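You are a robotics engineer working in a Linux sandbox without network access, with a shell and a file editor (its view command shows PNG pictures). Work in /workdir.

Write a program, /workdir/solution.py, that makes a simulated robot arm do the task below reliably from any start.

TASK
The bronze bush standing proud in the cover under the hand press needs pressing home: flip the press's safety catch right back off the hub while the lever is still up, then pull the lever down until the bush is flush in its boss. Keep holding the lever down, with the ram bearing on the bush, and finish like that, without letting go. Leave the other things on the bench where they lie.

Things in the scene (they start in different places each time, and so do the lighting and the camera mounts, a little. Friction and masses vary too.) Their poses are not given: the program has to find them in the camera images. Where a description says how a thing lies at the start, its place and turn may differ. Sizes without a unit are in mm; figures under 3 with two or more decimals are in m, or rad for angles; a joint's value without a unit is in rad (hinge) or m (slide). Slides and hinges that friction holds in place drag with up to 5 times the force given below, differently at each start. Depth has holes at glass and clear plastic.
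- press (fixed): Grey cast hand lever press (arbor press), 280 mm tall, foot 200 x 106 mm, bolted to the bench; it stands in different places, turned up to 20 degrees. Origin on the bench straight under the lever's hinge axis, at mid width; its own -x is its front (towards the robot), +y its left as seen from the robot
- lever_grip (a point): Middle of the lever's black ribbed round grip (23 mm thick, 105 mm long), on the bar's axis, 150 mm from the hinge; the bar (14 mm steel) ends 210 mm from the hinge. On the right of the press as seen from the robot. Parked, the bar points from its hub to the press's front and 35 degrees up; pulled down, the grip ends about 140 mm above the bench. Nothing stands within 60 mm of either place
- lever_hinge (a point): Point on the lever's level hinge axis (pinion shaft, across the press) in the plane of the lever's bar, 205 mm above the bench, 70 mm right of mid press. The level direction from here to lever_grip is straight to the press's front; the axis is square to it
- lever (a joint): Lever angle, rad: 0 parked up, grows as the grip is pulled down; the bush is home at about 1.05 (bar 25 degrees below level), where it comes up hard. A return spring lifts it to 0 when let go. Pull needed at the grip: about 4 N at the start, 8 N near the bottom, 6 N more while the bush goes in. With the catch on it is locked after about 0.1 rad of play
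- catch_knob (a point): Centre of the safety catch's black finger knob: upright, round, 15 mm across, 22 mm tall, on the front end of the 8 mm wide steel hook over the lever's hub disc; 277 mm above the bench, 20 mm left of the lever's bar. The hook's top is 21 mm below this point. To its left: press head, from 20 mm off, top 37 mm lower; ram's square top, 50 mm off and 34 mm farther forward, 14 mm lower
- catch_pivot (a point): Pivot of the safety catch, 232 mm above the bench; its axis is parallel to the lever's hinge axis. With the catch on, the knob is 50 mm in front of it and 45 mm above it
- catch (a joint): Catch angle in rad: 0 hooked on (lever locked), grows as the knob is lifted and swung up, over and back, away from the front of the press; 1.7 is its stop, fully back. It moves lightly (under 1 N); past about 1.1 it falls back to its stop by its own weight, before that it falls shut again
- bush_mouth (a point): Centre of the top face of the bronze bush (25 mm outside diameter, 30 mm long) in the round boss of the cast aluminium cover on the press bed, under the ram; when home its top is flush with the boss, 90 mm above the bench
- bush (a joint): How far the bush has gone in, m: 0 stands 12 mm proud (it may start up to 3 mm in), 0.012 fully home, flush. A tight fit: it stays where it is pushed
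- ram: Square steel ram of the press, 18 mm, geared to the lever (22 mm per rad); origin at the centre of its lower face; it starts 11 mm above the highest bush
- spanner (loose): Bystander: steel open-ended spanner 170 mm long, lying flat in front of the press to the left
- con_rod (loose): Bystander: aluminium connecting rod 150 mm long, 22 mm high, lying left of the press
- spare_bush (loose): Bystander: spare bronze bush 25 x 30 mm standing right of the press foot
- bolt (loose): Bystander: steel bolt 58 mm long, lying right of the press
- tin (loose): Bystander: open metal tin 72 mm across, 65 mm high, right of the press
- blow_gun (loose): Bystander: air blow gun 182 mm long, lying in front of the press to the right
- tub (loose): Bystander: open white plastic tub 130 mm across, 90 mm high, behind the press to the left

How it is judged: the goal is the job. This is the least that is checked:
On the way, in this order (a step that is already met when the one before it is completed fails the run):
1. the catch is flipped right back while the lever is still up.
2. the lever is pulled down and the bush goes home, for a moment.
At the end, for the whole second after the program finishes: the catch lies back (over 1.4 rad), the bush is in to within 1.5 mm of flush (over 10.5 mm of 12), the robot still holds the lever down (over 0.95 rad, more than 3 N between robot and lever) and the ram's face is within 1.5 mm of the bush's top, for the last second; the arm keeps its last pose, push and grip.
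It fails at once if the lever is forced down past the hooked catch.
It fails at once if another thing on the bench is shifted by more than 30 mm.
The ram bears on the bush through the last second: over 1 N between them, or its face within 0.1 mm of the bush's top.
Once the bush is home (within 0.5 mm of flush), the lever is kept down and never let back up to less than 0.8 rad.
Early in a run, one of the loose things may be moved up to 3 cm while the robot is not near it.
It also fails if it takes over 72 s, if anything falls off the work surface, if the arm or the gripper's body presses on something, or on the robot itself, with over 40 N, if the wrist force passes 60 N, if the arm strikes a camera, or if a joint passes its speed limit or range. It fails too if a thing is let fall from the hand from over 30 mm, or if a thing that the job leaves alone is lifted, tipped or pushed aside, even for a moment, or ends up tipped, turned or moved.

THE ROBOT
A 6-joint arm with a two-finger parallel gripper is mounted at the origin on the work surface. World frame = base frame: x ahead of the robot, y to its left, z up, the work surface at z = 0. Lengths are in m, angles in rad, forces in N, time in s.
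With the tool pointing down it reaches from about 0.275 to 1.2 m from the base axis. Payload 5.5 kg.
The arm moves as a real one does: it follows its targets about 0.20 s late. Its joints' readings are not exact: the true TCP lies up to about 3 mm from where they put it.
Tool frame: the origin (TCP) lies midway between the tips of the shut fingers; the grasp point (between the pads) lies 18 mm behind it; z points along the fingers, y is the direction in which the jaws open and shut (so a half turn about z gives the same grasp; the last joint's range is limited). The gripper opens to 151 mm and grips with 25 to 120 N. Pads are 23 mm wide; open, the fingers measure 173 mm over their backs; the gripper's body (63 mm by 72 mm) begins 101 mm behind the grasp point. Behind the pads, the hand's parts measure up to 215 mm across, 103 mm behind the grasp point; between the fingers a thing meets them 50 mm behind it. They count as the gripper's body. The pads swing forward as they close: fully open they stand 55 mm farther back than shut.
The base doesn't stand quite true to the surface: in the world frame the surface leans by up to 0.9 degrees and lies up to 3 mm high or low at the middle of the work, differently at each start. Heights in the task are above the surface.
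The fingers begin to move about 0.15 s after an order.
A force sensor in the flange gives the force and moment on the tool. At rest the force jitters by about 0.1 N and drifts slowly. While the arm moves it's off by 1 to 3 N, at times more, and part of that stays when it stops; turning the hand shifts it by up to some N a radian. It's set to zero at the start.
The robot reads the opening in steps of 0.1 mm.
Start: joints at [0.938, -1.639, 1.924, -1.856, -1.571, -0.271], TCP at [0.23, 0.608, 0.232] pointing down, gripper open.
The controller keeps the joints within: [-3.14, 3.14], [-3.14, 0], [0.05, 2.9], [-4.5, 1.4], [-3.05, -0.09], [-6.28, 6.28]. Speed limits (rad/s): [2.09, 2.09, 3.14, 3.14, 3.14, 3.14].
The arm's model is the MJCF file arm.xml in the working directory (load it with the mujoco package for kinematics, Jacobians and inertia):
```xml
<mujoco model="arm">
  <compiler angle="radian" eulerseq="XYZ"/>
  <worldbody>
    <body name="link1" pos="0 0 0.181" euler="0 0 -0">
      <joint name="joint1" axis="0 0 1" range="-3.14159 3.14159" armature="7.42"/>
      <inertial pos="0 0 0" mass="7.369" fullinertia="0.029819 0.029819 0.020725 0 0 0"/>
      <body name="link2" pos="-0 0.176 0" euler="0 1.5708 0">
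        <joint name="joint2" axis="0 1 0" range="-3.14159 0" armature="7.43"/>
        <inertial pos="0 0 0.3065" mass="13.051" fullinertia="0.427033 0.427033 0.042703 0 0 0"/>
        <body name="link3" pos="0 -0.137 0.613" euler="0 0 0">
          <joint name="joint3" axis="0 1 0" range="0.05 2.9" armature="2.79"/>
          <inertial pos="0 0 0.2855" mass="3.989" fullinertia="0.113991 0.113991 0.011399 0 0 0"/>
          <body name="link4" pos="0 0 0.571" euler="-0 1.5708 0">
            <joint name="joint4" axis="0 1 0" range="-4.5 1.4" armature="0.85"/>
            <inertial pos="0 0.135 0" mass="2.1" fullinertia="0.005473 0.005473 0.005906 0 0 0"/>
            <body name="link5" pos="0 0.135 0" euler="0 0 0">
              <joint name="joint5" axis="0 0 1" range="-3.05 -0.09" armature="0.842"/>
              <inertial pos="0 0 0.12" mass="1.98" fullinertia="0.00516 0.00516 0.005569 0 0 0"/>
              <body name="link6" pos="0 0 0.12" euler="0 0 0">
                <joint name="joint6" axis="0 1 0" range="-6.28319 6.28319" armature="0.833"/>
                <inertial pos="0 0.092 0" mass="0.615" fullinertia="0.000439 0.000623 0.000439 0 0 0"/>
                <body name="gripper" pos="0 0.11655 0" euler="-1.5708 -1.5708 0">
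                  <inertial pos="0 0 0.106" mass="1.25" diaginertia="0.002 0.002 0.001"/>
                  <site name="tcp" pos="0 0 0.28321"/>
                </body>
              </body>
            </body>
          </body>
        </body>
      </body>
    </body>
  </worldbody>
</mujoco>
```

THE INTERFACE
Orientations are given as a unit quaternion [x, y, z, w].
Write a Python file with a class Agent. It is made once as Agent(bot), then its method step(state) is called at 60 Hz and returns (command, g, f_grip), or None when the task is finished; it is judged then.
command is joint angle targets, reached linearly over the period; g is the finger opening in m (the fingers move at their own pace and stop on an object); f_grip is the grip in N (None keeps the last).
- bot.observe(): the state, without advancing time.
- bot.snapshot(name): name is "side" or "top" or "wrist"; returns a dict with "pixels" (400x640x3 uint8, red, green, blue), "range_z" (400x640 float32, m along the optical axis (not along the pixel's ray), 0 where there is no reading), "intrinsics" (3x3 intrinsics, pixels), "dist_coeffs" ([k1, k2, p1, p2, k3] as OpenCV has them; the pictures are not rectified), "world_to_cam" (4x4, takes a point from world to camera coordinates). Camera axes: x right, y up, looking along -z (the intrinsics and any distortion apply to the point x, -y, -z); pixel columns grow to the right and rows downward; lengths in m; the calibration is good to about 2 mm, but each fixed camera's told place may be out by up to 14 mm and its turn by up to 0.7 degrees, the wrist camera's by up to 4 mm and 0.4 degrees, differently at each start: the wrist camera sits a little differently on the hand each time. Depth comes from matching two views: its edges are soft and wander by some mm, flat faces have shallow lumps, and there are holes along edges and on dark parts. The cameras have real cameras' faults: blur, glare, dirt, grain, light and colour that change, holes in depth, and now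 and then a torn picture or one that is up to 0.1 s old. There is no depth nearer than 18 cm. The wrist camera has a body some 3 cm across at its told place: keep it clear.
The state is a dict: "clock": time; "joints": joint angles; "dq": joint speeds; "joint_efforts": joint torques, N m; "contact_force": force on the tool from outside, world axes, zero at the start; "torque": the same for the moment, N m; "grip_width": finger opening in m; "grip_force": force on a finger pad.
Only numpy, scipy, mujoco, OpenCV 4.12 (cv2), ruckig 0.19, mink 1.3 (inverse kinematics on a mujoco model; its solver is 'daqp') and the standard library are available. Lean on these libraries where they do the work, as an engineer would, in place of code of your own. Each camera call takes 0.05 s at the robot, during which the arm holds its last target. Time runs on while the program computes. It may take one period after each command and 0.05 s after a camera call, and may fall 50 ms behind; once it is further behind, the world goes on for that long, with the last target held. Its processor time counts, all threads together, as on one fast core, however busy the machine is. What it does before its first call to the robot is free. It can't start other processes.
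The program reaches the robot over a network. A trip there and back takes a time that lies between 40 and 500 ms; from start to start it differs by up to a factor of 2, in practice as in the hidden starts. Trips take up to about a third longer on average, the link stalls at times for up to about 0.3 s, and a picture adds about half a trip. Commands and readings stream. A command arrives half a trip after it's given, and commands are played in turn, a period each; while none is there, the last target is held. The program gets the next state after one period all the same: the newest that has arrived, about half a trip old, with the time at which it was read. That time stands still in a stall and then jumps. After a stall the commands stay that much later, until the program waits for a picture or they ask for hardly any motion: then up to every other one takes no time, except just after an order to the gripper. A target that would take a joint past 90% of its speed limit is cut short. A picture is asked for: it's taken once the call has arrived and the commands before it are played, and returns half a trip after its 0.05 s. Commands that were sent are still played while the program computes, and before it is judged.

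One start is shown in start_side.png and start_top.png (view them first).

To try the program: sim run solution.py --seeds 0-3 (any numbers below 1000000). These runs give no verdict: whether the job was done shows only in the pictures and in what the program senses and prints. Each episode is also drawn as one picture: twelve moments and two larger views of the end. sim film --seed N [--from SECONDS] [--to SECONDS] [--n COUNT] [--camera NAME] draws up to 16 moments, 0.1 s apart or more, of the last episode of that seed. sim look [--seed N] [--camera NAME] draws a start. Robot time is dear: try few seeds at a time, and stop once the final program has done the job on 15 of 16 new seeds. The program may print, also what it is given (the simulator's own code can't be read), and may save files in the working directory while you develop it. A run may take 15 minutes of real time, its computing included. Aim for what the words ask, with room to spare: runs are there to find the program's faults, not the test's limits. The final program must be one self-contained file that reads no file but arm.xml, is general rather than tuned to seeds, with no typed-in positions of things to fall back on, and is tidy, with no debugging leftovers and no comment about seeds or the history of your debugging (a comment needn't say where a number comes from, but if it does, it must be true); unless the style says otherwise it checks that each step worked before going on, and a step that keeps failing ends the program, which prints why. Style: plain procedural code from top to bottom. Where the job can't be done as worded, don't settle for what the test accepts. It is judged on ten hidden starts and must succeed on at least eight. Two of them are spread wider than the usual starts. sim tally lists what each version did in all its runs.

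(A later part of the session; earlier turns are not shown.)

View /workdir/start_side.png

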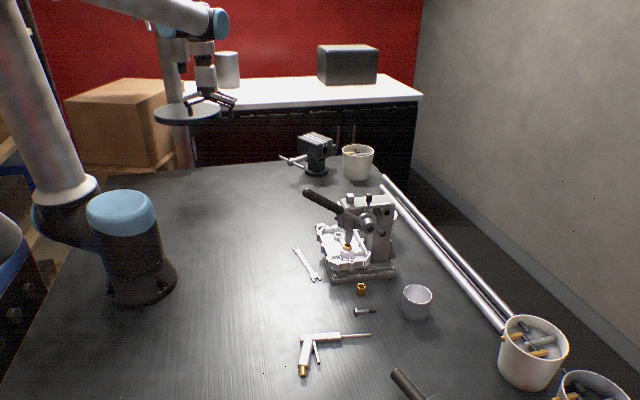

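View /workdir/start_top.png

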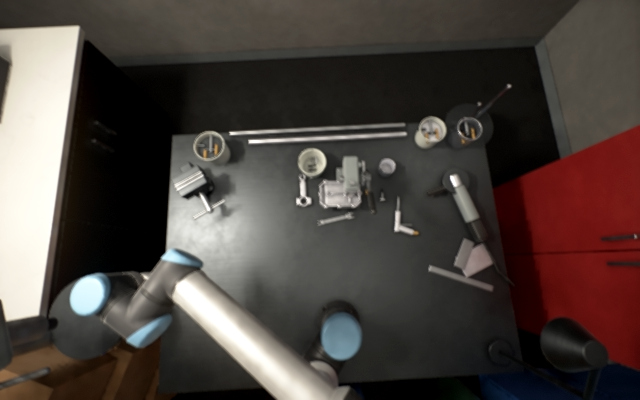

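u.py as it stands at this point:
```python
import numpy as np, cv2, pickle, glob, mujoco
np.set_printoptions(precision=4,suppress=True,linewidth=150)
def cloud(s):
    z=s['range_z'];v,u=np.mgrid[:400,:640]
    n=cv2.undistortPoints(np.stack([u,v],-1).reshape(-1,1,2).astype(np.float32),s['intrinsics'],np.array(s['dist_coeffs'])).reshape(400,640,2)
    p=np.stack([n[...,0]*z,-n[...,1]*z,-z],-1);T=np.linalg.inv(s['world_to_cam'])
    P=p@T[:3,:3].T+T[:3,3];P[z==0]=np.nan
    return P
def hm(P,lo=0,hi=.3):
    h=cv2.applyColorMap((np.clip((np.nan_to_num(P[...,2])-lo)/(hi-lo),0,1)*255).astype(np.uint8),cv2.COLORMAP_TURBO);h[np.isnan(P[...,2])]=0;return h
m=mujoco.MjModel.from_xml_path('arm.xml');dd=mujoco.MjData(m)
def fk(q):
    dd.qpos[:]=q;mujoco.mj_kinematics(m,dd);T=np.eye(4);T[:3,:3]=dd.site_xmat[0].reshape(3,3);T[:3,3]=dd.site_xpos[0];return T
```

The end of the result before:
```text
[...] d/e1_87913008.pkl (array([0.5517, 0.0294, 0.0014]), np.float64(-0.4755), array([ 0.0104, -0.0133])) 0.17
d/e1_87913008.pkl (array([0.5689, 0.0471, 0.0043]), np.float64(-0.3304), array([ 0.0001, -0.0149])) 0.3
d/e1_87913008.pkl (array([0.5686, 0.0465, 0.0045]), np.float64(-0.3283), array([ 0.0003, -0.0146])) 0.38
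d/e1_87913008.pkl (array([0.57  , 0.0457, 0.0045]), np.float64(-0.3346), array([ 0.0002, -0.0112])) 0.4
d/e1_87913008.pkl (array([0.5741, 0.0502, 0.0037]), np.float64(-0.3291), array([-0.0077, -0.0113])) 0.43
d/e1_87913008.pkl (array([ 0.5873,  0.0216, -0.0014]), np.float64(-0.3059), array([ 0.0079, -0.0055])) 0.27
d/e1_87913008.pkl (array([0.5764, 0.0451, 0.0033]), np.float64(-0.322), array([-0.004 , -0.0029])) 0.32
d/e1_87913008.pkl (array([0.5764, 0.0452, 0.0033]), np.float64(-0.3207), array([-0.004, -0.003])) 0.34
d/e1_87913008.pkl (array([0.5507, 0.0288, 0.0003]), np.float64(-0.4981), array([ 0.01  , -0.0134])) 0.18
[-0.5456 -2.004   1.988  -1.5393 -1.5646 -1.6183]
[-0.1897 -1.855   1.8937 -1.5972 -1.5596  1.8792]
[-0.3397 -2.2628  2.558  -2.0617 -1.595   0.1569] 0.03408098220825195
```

```bash
cd /workdir; cat > tail.py <<'E'

import pickle as _p, time as _t
class _Bot:
    def __init__(s,b): s.b=b; s.shots=[]
    def observe(s): return s.b.observe()
    def snapshot(s,n):
        r=s.b.snapshot(n); s.shots.append((n,s.b.observe(),r)); return r
_A=Agent
class Agent(_A):
    def __init__(s,bot):
        s.b=_Bot(bot); _A.__init__(s,s.b); s.log=[]
    def step(s,st):
        r=_A.step(s,st); s.log.append((st,r))
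        if r is None:
            s.b.snapshot('wrist'); s.b.snapshot('side')
            n='d/r_%d.pkl'%(_t.time()*1000%1e9); print(n,[(a,round(b['clock'],1)) for a,b,c in s.b.shots])
            _p.dump((s.b.shots,s.log),open(n,'wb'))
        return r
E
cat solution.py tail.py > dev.py; sim run dev.py --seeds 0
```

```text
seed 0: ran (48.99 s, 1.68 s of it while the program computed)
  peaks (forces smoothed over 0.04 s; joint_speed as a share of its limit): {'wrist_N': 34.99, 'joint_speed': 0.7}
  printed:
    catch 0 148
    24.51 a 0.0000 am -0.0001 [-0.  -0.3  0.2] [-0. -0.] meas -0.00 0.00 0.060051 0
    24.76 a 0.0000 am 0.0000 [-0.2  0.1 -0.2] [-0.  0.] meas 0.01 0.00 0.060051 0
    25.00 a 0.0000 am 0.0000 [-0.2  0.1 -0.2] [-0.  0.] meas -0.00 0.01 0.045732 0
    25.24 a 0.0000 am -0.0009 [-0.1 -7.5  2.5] [ 0.   -0.05] meas 0.11 -0.57 0.021201 28
    25.49 a 0.0000 am -0.0009 [ 0.2 -6.9  2.3] [ 0.   -0.12] meas 0.12 -0.57 0.021201 28
    25.76 a 0.0000 am -0.0010 [-0.  -6.6  2.4] [ 0.   -0.19] meas 0.11 -0.59 0.021201 28
    26.01 a 0.0000 am -0.0010 [ 0.1 -6.2  2.4] [-0.   -0.25] meas 0.13 -0.61 0.021201 28
    26.24 a 0.0000 am -0.0009 [-0.2 -5.7  2.4] [-0.   -0.31] meas 0.12 -0.62 0.021201 28
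    26.51 a 0.0000 am -0.0009 [ 0.1 -5.   2.5] [-0.   -0.37] meas 0.11 -0.63 0.021201 28
    26.74 a 0.0000 am -0.0009 [ 0.  -4.4  2.4] [ 0.   -0.41] meas 0.11 -0.67 0.021201 28
    26.92 a 0.0000 am -0.0009 [ 0.1 -4.3  2.5] [ 0.   -0.46] meas 0.11 -0.68 0.021201 28
    27.26 a 0.0000 am -0.0010 [ 0.2 -3.6  2.5] [ 0.  -0.5] meas 0.11 -0.70 0.021201 28
    27.48 a 0.0000 am -0.0010 [ 0.8 -3.6  2.6] [ 0.01 -0.53] meas 0.20 -0.71 0.018759 67
    27.75 a 0.0000 am -0.0010 [ 1.  -3.3  2.6] [ 0.02 -0.57] meas 0.20 -0.73 0.018759 67
    28.01 a 0.0200 am -0.0010 [ 1.  -3.3  2.6] [ 0.03 -0.6 ] meas 0.20 -0.74 0.018759 67
    28.22 a 0.0500 am 0.0006 [ 0.  -2.3  2.6] [ 0.04 -0.62] meas 0.21 -0.76 0.018759 67
    28.42 a 0.0800 am 0.0161 [-0.8 -1.9  3. ] [ 0.04 -0.64] meas 0.18 -0.75 0.018759 67
    28.76 a 0.1100 am 0.0495 [-0.5 -1.8  3. ] [ 0.03 -0.66] meas 0.09 -0.76 0.018759 67
    29.01 a 0.1400 am 0.0620 [-1.3 -1.6  3.5] [ 0.02 -0.68] meas 0.06 -0.77 0.018759 67
    29.26 a 0.1700 am 0.0888 [-2.2 -2.2  3.1] [ 0.  -0.7] meas -0.01 -0.79 0.018759 67
    29.50 a 0.2000 am 0.1174 [-3.3 -1.7  3.5] [-0.02 -0.72] meas -0.08 -0.82 0.018759 67
    29.74 a 0.2300 am 0.1465 [-3.1 -1.7  3.7] [-0.05 -0.74] meas -0.15 -0.83 0.018759 67
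    29.99 a 0.2600 am 0.1765 [-4.  -1.8  3.4] [-0.09 -0.76] meas -0.21 -0.86 0.018759 67
    30.15 a 0.2900 am 0.1956 [-4.8 -2.7  4.2] [-0.14 -0.79] meas -0.27 -0.88 0.018759 67
    30.51 a 0.3200 am 0.2387 [-5.2 -2.6  3.9] [-0.19 -0.82] meas -0.38 -0.91 0.018759 67
    30.76 a 0.3500 am 0.2687 [-6.  -2.4  4.6] [-0.24 -0.84] meas -0.45 -0.93 0.018759 67
    31.00 a 0.3800 am 0.2977 [-6.1 -2.7  4.8] [-0.3  -0.87] meas -0.52 -0.95 0.018759 67
    31.23 a 0.4100 am 0.3247 [-5.7 -2.2  4.9] [-0.36 -0.89] meas -0.58 -0.97 0.018759 67
    31.51 a 0.4400 am 0.3587 [-7.  -2.3  5.3] [-0.42 -0.92] meas -0.67 -0.98 0.018759 67
    31.76 a 0.4700 am 0.3887 [-7.1 -2.   5.3] [-0.49 -0.94] meas -0.74 -1.03 0.018759 67
    32.00 a 0.5000 am 0.4177 [-6.7 -2.2  5.1] [-0.55 -0.96] meas -0.82 -1.04 0.018759 67
    32.26 a 0.5300 am 0.4487 [-6.7 -2.   5.1] [-0.62 -0.98] meas -0.89 -1.05 0.018759 67
    32.50 a 0.5600 am 0.4777 [-7.3 -1.6  5.8] [-0.69 -1.01] meas -0.96 -1.07 0.018759 67
    32.76 a 0.5900 am 0.5088 [-7.1 -2.3  6.5] [-0.76 -1.03] meas -1.03 -1.09 0.018759 67
    33.01 a 0.6200 am 0.5388 [-7.4 -2.3  5.9] [-0.83 -1.05] meas -1.11 -1.12 0.018759 67
    33.23 a 0.6500 am 0.5648 [-6.3 -1.6  5.8] [-0.9  -1.07] meas -1.16 -1.12 0.018759 67
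    33.50 a 0.6800 am 0.5977 [-7.1 -1.4  6.6] [-0.97 -1.08] meas -1.22 -1.14 0.018759 67
    33.72 a 0.7100 am 0.6228 [-8.5 -1.5 11.5] [-1.05 -1.1 ] meas -1.27 -1.14 0.018759 67
    34.00 a 0.7400 am 0.6566 [-8.1 -2.1 12.2] [-1.13 -1.12] meas -1.31 -1.16 0.018759 67
    34.25 a 0.7700 am 0.6866 [-8.6 -2.2 12.2] [-1.22 -1.14] meas -1.35 -1.17 0.018759 67
    34.50 a 0.8000 am 0.7167 [-8.3 -1.5 12.6] [-1.3  -1.16] meas -1.43 -1.17 0.018759 68
    34.75 a 0.8300 am 0.7466 [-7.9 -1.3 12.6] [-1.39 -1.17] meas -1.47 -1.19 0.018759 68
    34.98 a 0.8600 am 0.7746 [-8.2 -1.5 12.1] [-1.47 -1.18] meas -1.54 -1.19 0.018759 68
    35.24 a 0.8900 am 0.8056 [-7.6 -1.6 13.2] [-1.55 -1.2 ] meas -1.60 -1.21 0.018759 68
    35.50 a 0.9200 am 0.8366 [-7.5 -1.4 13.4] [-1.62 -1.21] meas -1.64 -1.22 0.018759 68
    35.75 a 0.9500 am 0.8666 [-7.6 -1.  12.9] [-1.7  -1.22] meas -1.69 -1.22 0.018759 68
    36.00 a 0.9713 am 0.8966 [-6.9 -0.9 14. ] [-1.77 -1.23] meas -1.73 -1.23 0.018759 68
    36.23 a 0.9750 am 0.9246 [-7.7 -0.8 13.1] [-1.84 -1.24] meas -1.79 -1.23 0.018759 68
    36.50 a 0.9787 am 0.9561 [-6.7 -0.5 13.5] [-1.92 -1.25] meas -1.81 -1.23 0.018759 68
    36.75 a 0.9825 am 0.9692 [-7.2 -0.8 13.7] [-1.98 -1.25] meas -1.87 -1.23 0.018759 68
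    36.99 a 0.9862 am 0.9736 [-6.5 -0.1 13.7] [-2.05 -1.26] meas -1.87 -1.24 0.018759 68
    37.26 a 0.9900 am 0.9776 [-5.9 -0.4 14.1] [-2.11 -1.26] meas -1.89 -1.24 0.018759 68
    37.51 a 0.9937 am 0.9812 [-5.8 -0.4 13.5] [-2.17 -1.27] meas -1.89 -1.24 0.018759 68
    37.76 a 0.9975 am 0.9849 [-5.5 -0.4 13.9] [-2.23 -1.27] meas -1.92 -1.24 0.018759 68
    38.00 a 1.0012 am 0.9884 [-5.2 -0.  13.7] [-2.28 -1.27] meas -1.90 -1.25 0.018759 68
    38.26 a 1.0050 am 0.9921 [-5.1  0.1 13.6] [-2.34 -1.28] meas -1.91 -1.25 0.018759 68
    38.50 a 1.0088 am 0.9957 [-4.5 -0.  13.8] [-2.38 -1.28] meas -1.92 -1.26 0.018759 68
    38.73 a 1.0125 am 0.9991 [-4.6  0.4 13.8] [-2.43 -1.27] meas -1.94 -1.25 0.018759 68
    39.01 a 1.0163 am 1.0031 [-4.1  0.1 13.8] [-2.47 -1.27] meas -1.95 -1.24 0.018759 68
    39.26 a 1.0200 am 1.0067 [-4.2  0.5 13.6] [-2.51 -1.27] meas -1.95 -1.24 0.018759 68
    39.50 a 1.0238 am 1.0104 [-4.2  0.3 14.1] [-2.56 -1.26] meas -1.98 -1.24 0.018759 68
    39.74 a 1.0275 am 1.0140 [-3.6  0.3 13.9] [-2.59 -1.26] meas -1.98 -1.25 0.018759 68
    39.99 a 1.0313 am 1.0177 [-3.3  0.4 13.7] [-2.63 -1.26] meas -1.99 -1.24 0.018759 68
    40.26 a 1.0350 am 1.0216 [-3.4  0.2 14.1] [-2.66 -1.25] meas -2.01 -1.23 0.018759 68
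    40.51 a 1.0388 am 1.0253 [-3.2  0.1 14.1] [-2.7  -1.25] meas -2.02 -1.24 0.018759 68
    40.75 a 1.0425 am 1.0289 [-2.9  0.1 14.1] [-2.73 -1.25] meas -2.02 -1.23 0.018759 68
    41.01 a 1.0463 am 1.0327 [-3.2  0.3 14.3] [-2.76 -1.25] meas -2.02 -1.24 0.018759 68
    41.26 a 1.0500 am 1.0364 [-2.6  0.3 14.1] [-2.79 -1.24] meas -2.02 -1.23 0.018759 68
    41.50 a 1.0538 am 1.0399 [-3.2  0.2 14.9] [-2.82 -1.24] meas -2.02 -1.23 0.018759 68
    41.74 a 1.0575 am 1.0434 [-3.2  0.3 15.8] [-2.85 -1.24] meas -2.00 -1.23 0.01887 68
    42.00 a 1.0613 am 1.0472 [-3.1  0.2 16.9] [-2.88 -1.24] meas -2.03 -1.23 0.01887 68
    42.25 a 1.0650 am 1.0509 [-3.3 -0.  17.3] [-2.91 -1.24] meas -2.05 -1.23 0.01887 68
    42.51 a 1.0688 am 1.0546 [-3.5 -0.3 18.5] [-2.95 -1.24] meas -2.04 -1.23 0.01887 69
    42.74 a 1.0725 am 1.0580 [-3.6 -0.2 19.4] [-2.99 -1.24] meas -2.03 -1.22 0.01887 69
    43.00 a 1.0763 am 1.0617 [-3.8 -0.1 20.6] [-3.02 -1.24] meas -2.03 -1.22 0.01887 69
    43.25 a 1.0800 am 1.0654 [-4.1 -0.  21.3] [-3.06 -1.24] meas -2.02 -1.24 0.01887 69
    43.49 a 1.0838 am 1.0689 [-4.3  0.3 22.1] [-3.11 -1.23] meas -2.04 -1.23 0.01887 69
    43.76 a 1.0875 am 1.0728 [-4.6  0.2 23.5] [-3.15 -1.23] meas -2.03 -1.24 0.01887 69
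    43.97 a 1.0913 am 1.0758 [-4.5  0.1 24.3] [-3.19 -1.23] meas -2.03 -1.23 0.01887 69
    44.24 a 1.0950 am 1.0799 [-4.4 -0.1 25. ] [-3.24 -1.23] meas -2.07 -1.22 0.01887 69
    44.50 a 1.0988 am 1.0836 [-4.6  0.1 25.7] [-3.29 -1.23] meas -2.06 -1.21 0.01887 69
    44.74 a 1.1025 am 1.0872 [-5.4 -0.1 26.5] [-3.34 -1.23] meas -2.09 -1.21 0.01887 70
    45.00 a 1.1063 am 1.0909 [-4.6  0.3 27.5] [-3.39 -1.23] meas -2.08 -1.22 0.01887 70
    45.26 a 1.1100 am 1.0946 [-4.8 -0.1 28.4] [-3.43 -1.23] meas -2.06 -1.22 0.01887 70
    45.51 a 1.1138 am 1.0982 [-5.2 -0.2 29.3] [-3.48 -1.23] meas -2.09 -1.21 0.01887 70
    45.76 a 1.1175 am 1.1019 [-5.3  0.2 30.6] [-3.54 -1.23] meas -2.07 -1.23 0.01887 70
    45.98 a 1.1213 am 1.1050 [-5.1  0.3 31. ] [-3.59 -1.23] meas -2.07 -1.23 0.01887 70
    46.26 a 1.1250 am 1.1092 [-4.9  0.  32.2] [-3.64 -1.23] meas -2.10 -1.22 0.01887 70
    d/r_188232182.pkl [('top', 0.3), ('top', 0.9), ('wrist', 4.3), ('wrist', 5.1), ('wrist', 9.0), ('wrist', 9.7), ('wrist', 20.2), ('wrist', 47.1), ('side', 47.5)]
seed 0 drawn, picture: /workdir/pics/film_4_0.png
1 run
```

View /workdir/pics/film_4_0.png

```bash
cd /workdir; python -c "
from u import *
sh,log=pickle.load(open('d/r_188232182.pkl','rb'))
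r=[np.hstack([s['pixels'][...,::-1],hm(cloud(s),0.05,.33)]) for _,_,s in sh[-3:-1]]
r.append(np.hstack([cv2.resize(sh[-1][2]['pixels'][140:300,240:400,::-1],None,fx=4,fy=4,interpolation=2),cv2.resize(sh[-2][2]['pixels'][0:160,200:360,::-1],None,fx=4,fy=4,interpolation=2)]))
cv2.imwrite('a.png',np.vstack(r))
for st,c in log[::12]:
    if 12<st['clock']<21:print(st['clock'],fk(st['joints'])[:3,3],st['contact_force'])
"
```

View /workdir/a.png

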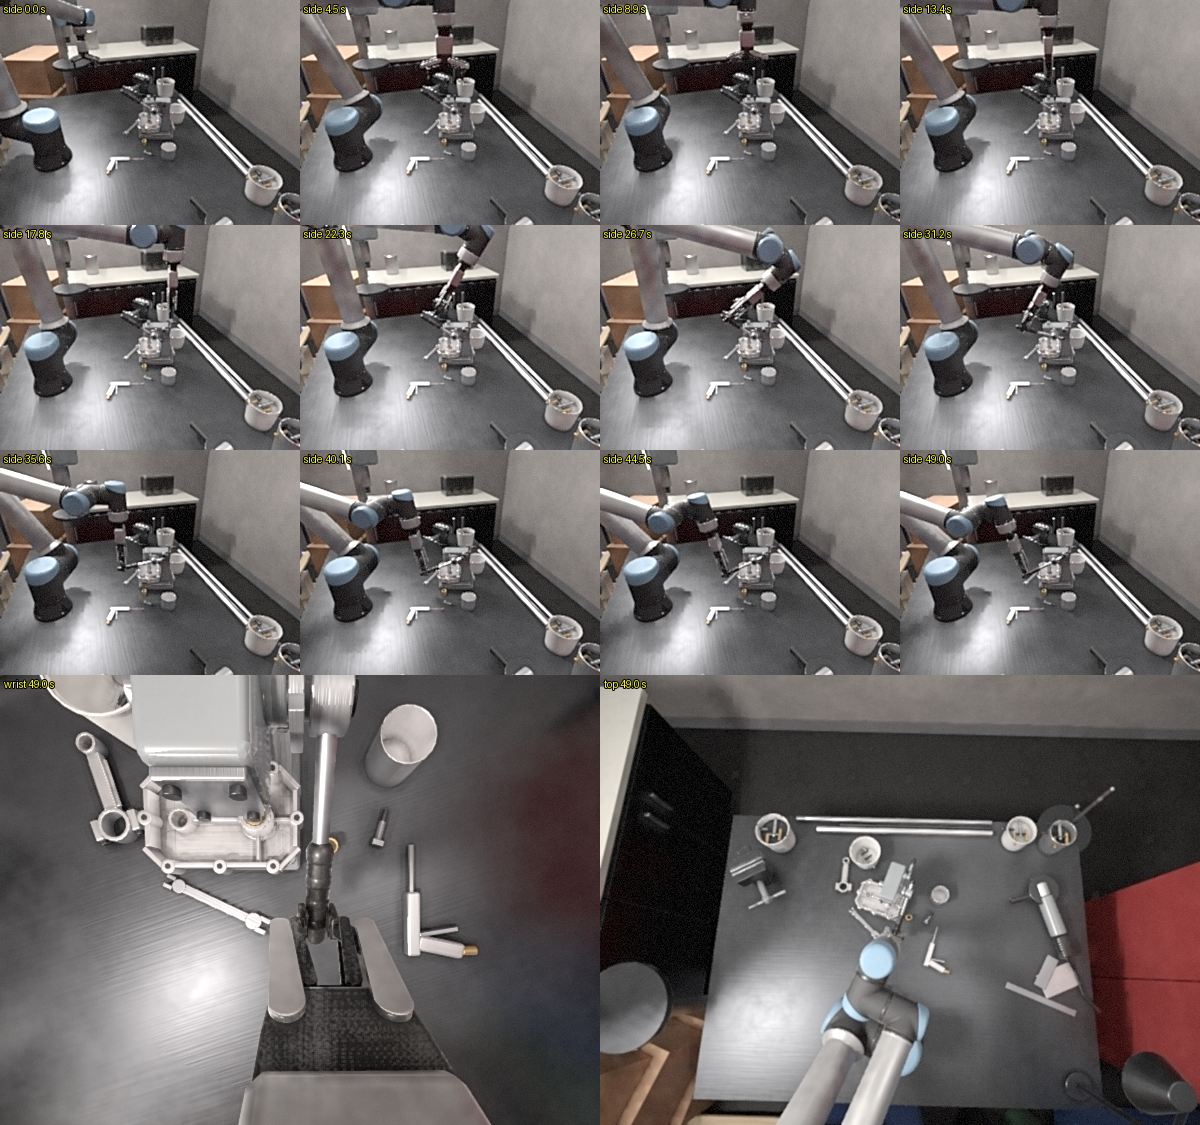

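```text
12.0167 [0.5285 0.0045 0.3535] [ 5.0921 -6.4251 -0.4795]
12.2167 [0.5285 0.0045 0.3535] [ 4.7472 -6.1376 -0.511 ]
12.425 [0.5285 0.0044 0.3535] [ 5.1372 -6.1098 -0.6918]
12.6167 [0.5285 0.0044 0.3535] [ 5.1423 -6.4206 -0.1552]
12.8167 [0.5285 0.0044 0.3535] [ 4.916  -6.4031 -0.4594]
13.025 [0.5285 0.0045 0.3535] [ 4.9161 -6.5852 -0.2745]
13.225 [0.5286 0.0044 0.3513] [ 4.4791 -6.8778  0.5913]
13.4083 [0.5287 0.0045 0.3405] [ 4.8103 -6.4517  0.303 ]
13.6083 [0.5287 0.0047 0.3221] [ 4.6271 -6.3496 -0.0635]
13.8083 [0.5287 0.0049 0.3023] [ 3.8183 -6.941   0.4531]
14.025 [0.5286 0.0051 0.2851] [ 4.2886 -6.7721 -0.5614]
14.2083 [0.5288 0.0051 0.2805] [ 4.6482 -6.6115  0.348 ]
14.4167 [0.5317 0.0041 0.2797] [ 4.6557 -6.3218  0.2049]
14.6 [0.5364 0.0025 0.2796] [ 4.6575 -6.2236  0.0277]
14.8167 [0.5395 0.0015 0.2796] [-0.2383 -5.0969  3.5651]
15.0167 [0.5422 0.0005 0.2827] [-0.762  -5.4808  3.4497]
15.225 [ 0.5478 -0.0014  0.2886] [ 2.4181 -5.4269  2.395 ]
15.4083 [ 0.5533 -0.0033  0.2933] [ 3.6908 -6.3616  1.2003]
15.625 [ 0.5606 -0.0058  0.2983] [ 5.1507 -5.6927  0.1281]
15.8167 [ 0.5676 -0.0082  0.3019] [ 4.2567 -6.4212  0.0069]
16.025 [ 0.5755 -0.011   0.305 ] [ 4.6107 -7.042   0.0708]
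16.2167 [ 0.5831 -0.0135  0.3068] [ 4.3248 -6.6243  0.0657]
16.4 [ 0.5904 -0.016   0.3077] [ 3.6995 -6.9259 -0.0642]
16.625 [ 0.5994 -0.019   0.3076] [ 4.5874 -6.3825 -0.2933]
16.8083 [ 0.6056 -0.0211  0.3068] [ 4.2922 -6.1215  0.0424]
17.0167 [ 0.6135 -0.0238  0.3049] [ 4.4399 -6.4396  0.2979]
17.1917 [ 0.6197 -0.0259  0.3027] [ 4.8516 -6.7096 -0.0908]
17.4083 [ 0.6236 -0.0272  0.3014] [ 4.5015 -6.6039 -0.4925]
17.6083 [ 0.6294 -0.0291  0.3013] [ 4.2199 -5.6845 -0.3257]
17.825 [ 0.6367 -0.0316  0.3012] [ 4.9627 -6.5454  0.093 ]
18.0167 [ 0.641  -0.0331  0.3012] [ 4.2963 -6.4379 -0.2622]
18.2083 [ 0.6419 -0.0334  0.3034] [ 3.8604 -6.6953 -1.181 ]
18.425 [ 0.6421 -0.0336  0.3165] [ 4.1489 -6.2496  0.3957]
18.625 [ 0.6423 -0.0337  0.3278] [ 4.2475 -5.9698 -0.6858]
18.8 [ 0.6414 -0.0335  0.3308] [ 5.1274 -6.3733 -0.5917]
19.0167 [ 0.6235 -0.0276  0.336 ] [ 6.3611 -7.9313 -1.1497]
19.2167 [ 0.5801 -0.013   0.3464] [ 3.2623 -6.133   1.3442]
19.4167 [ 0.543  -0.0004  0.3524] [ 3.5198 -6.1677  0.173 ]
19.6167 [0.5308 0.0037 0.3535] [ 4.7639 -6.2083  0.0975]
19.8167 [0.5288 0.0044 0.3535] [ 4.6685 -6.7932  0.2951]
20.4 [0.5285 0.0045 0.3535] [ 4.6437 -6.6306 -0.0142]
20.625 [0.5285 0.0045 0.3536] [ 4.8239 -6.2452  0.0003]
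20.825 [0.5285 0.0045 0.3536] [ 4.8639 -6.8963  0.0583]
```

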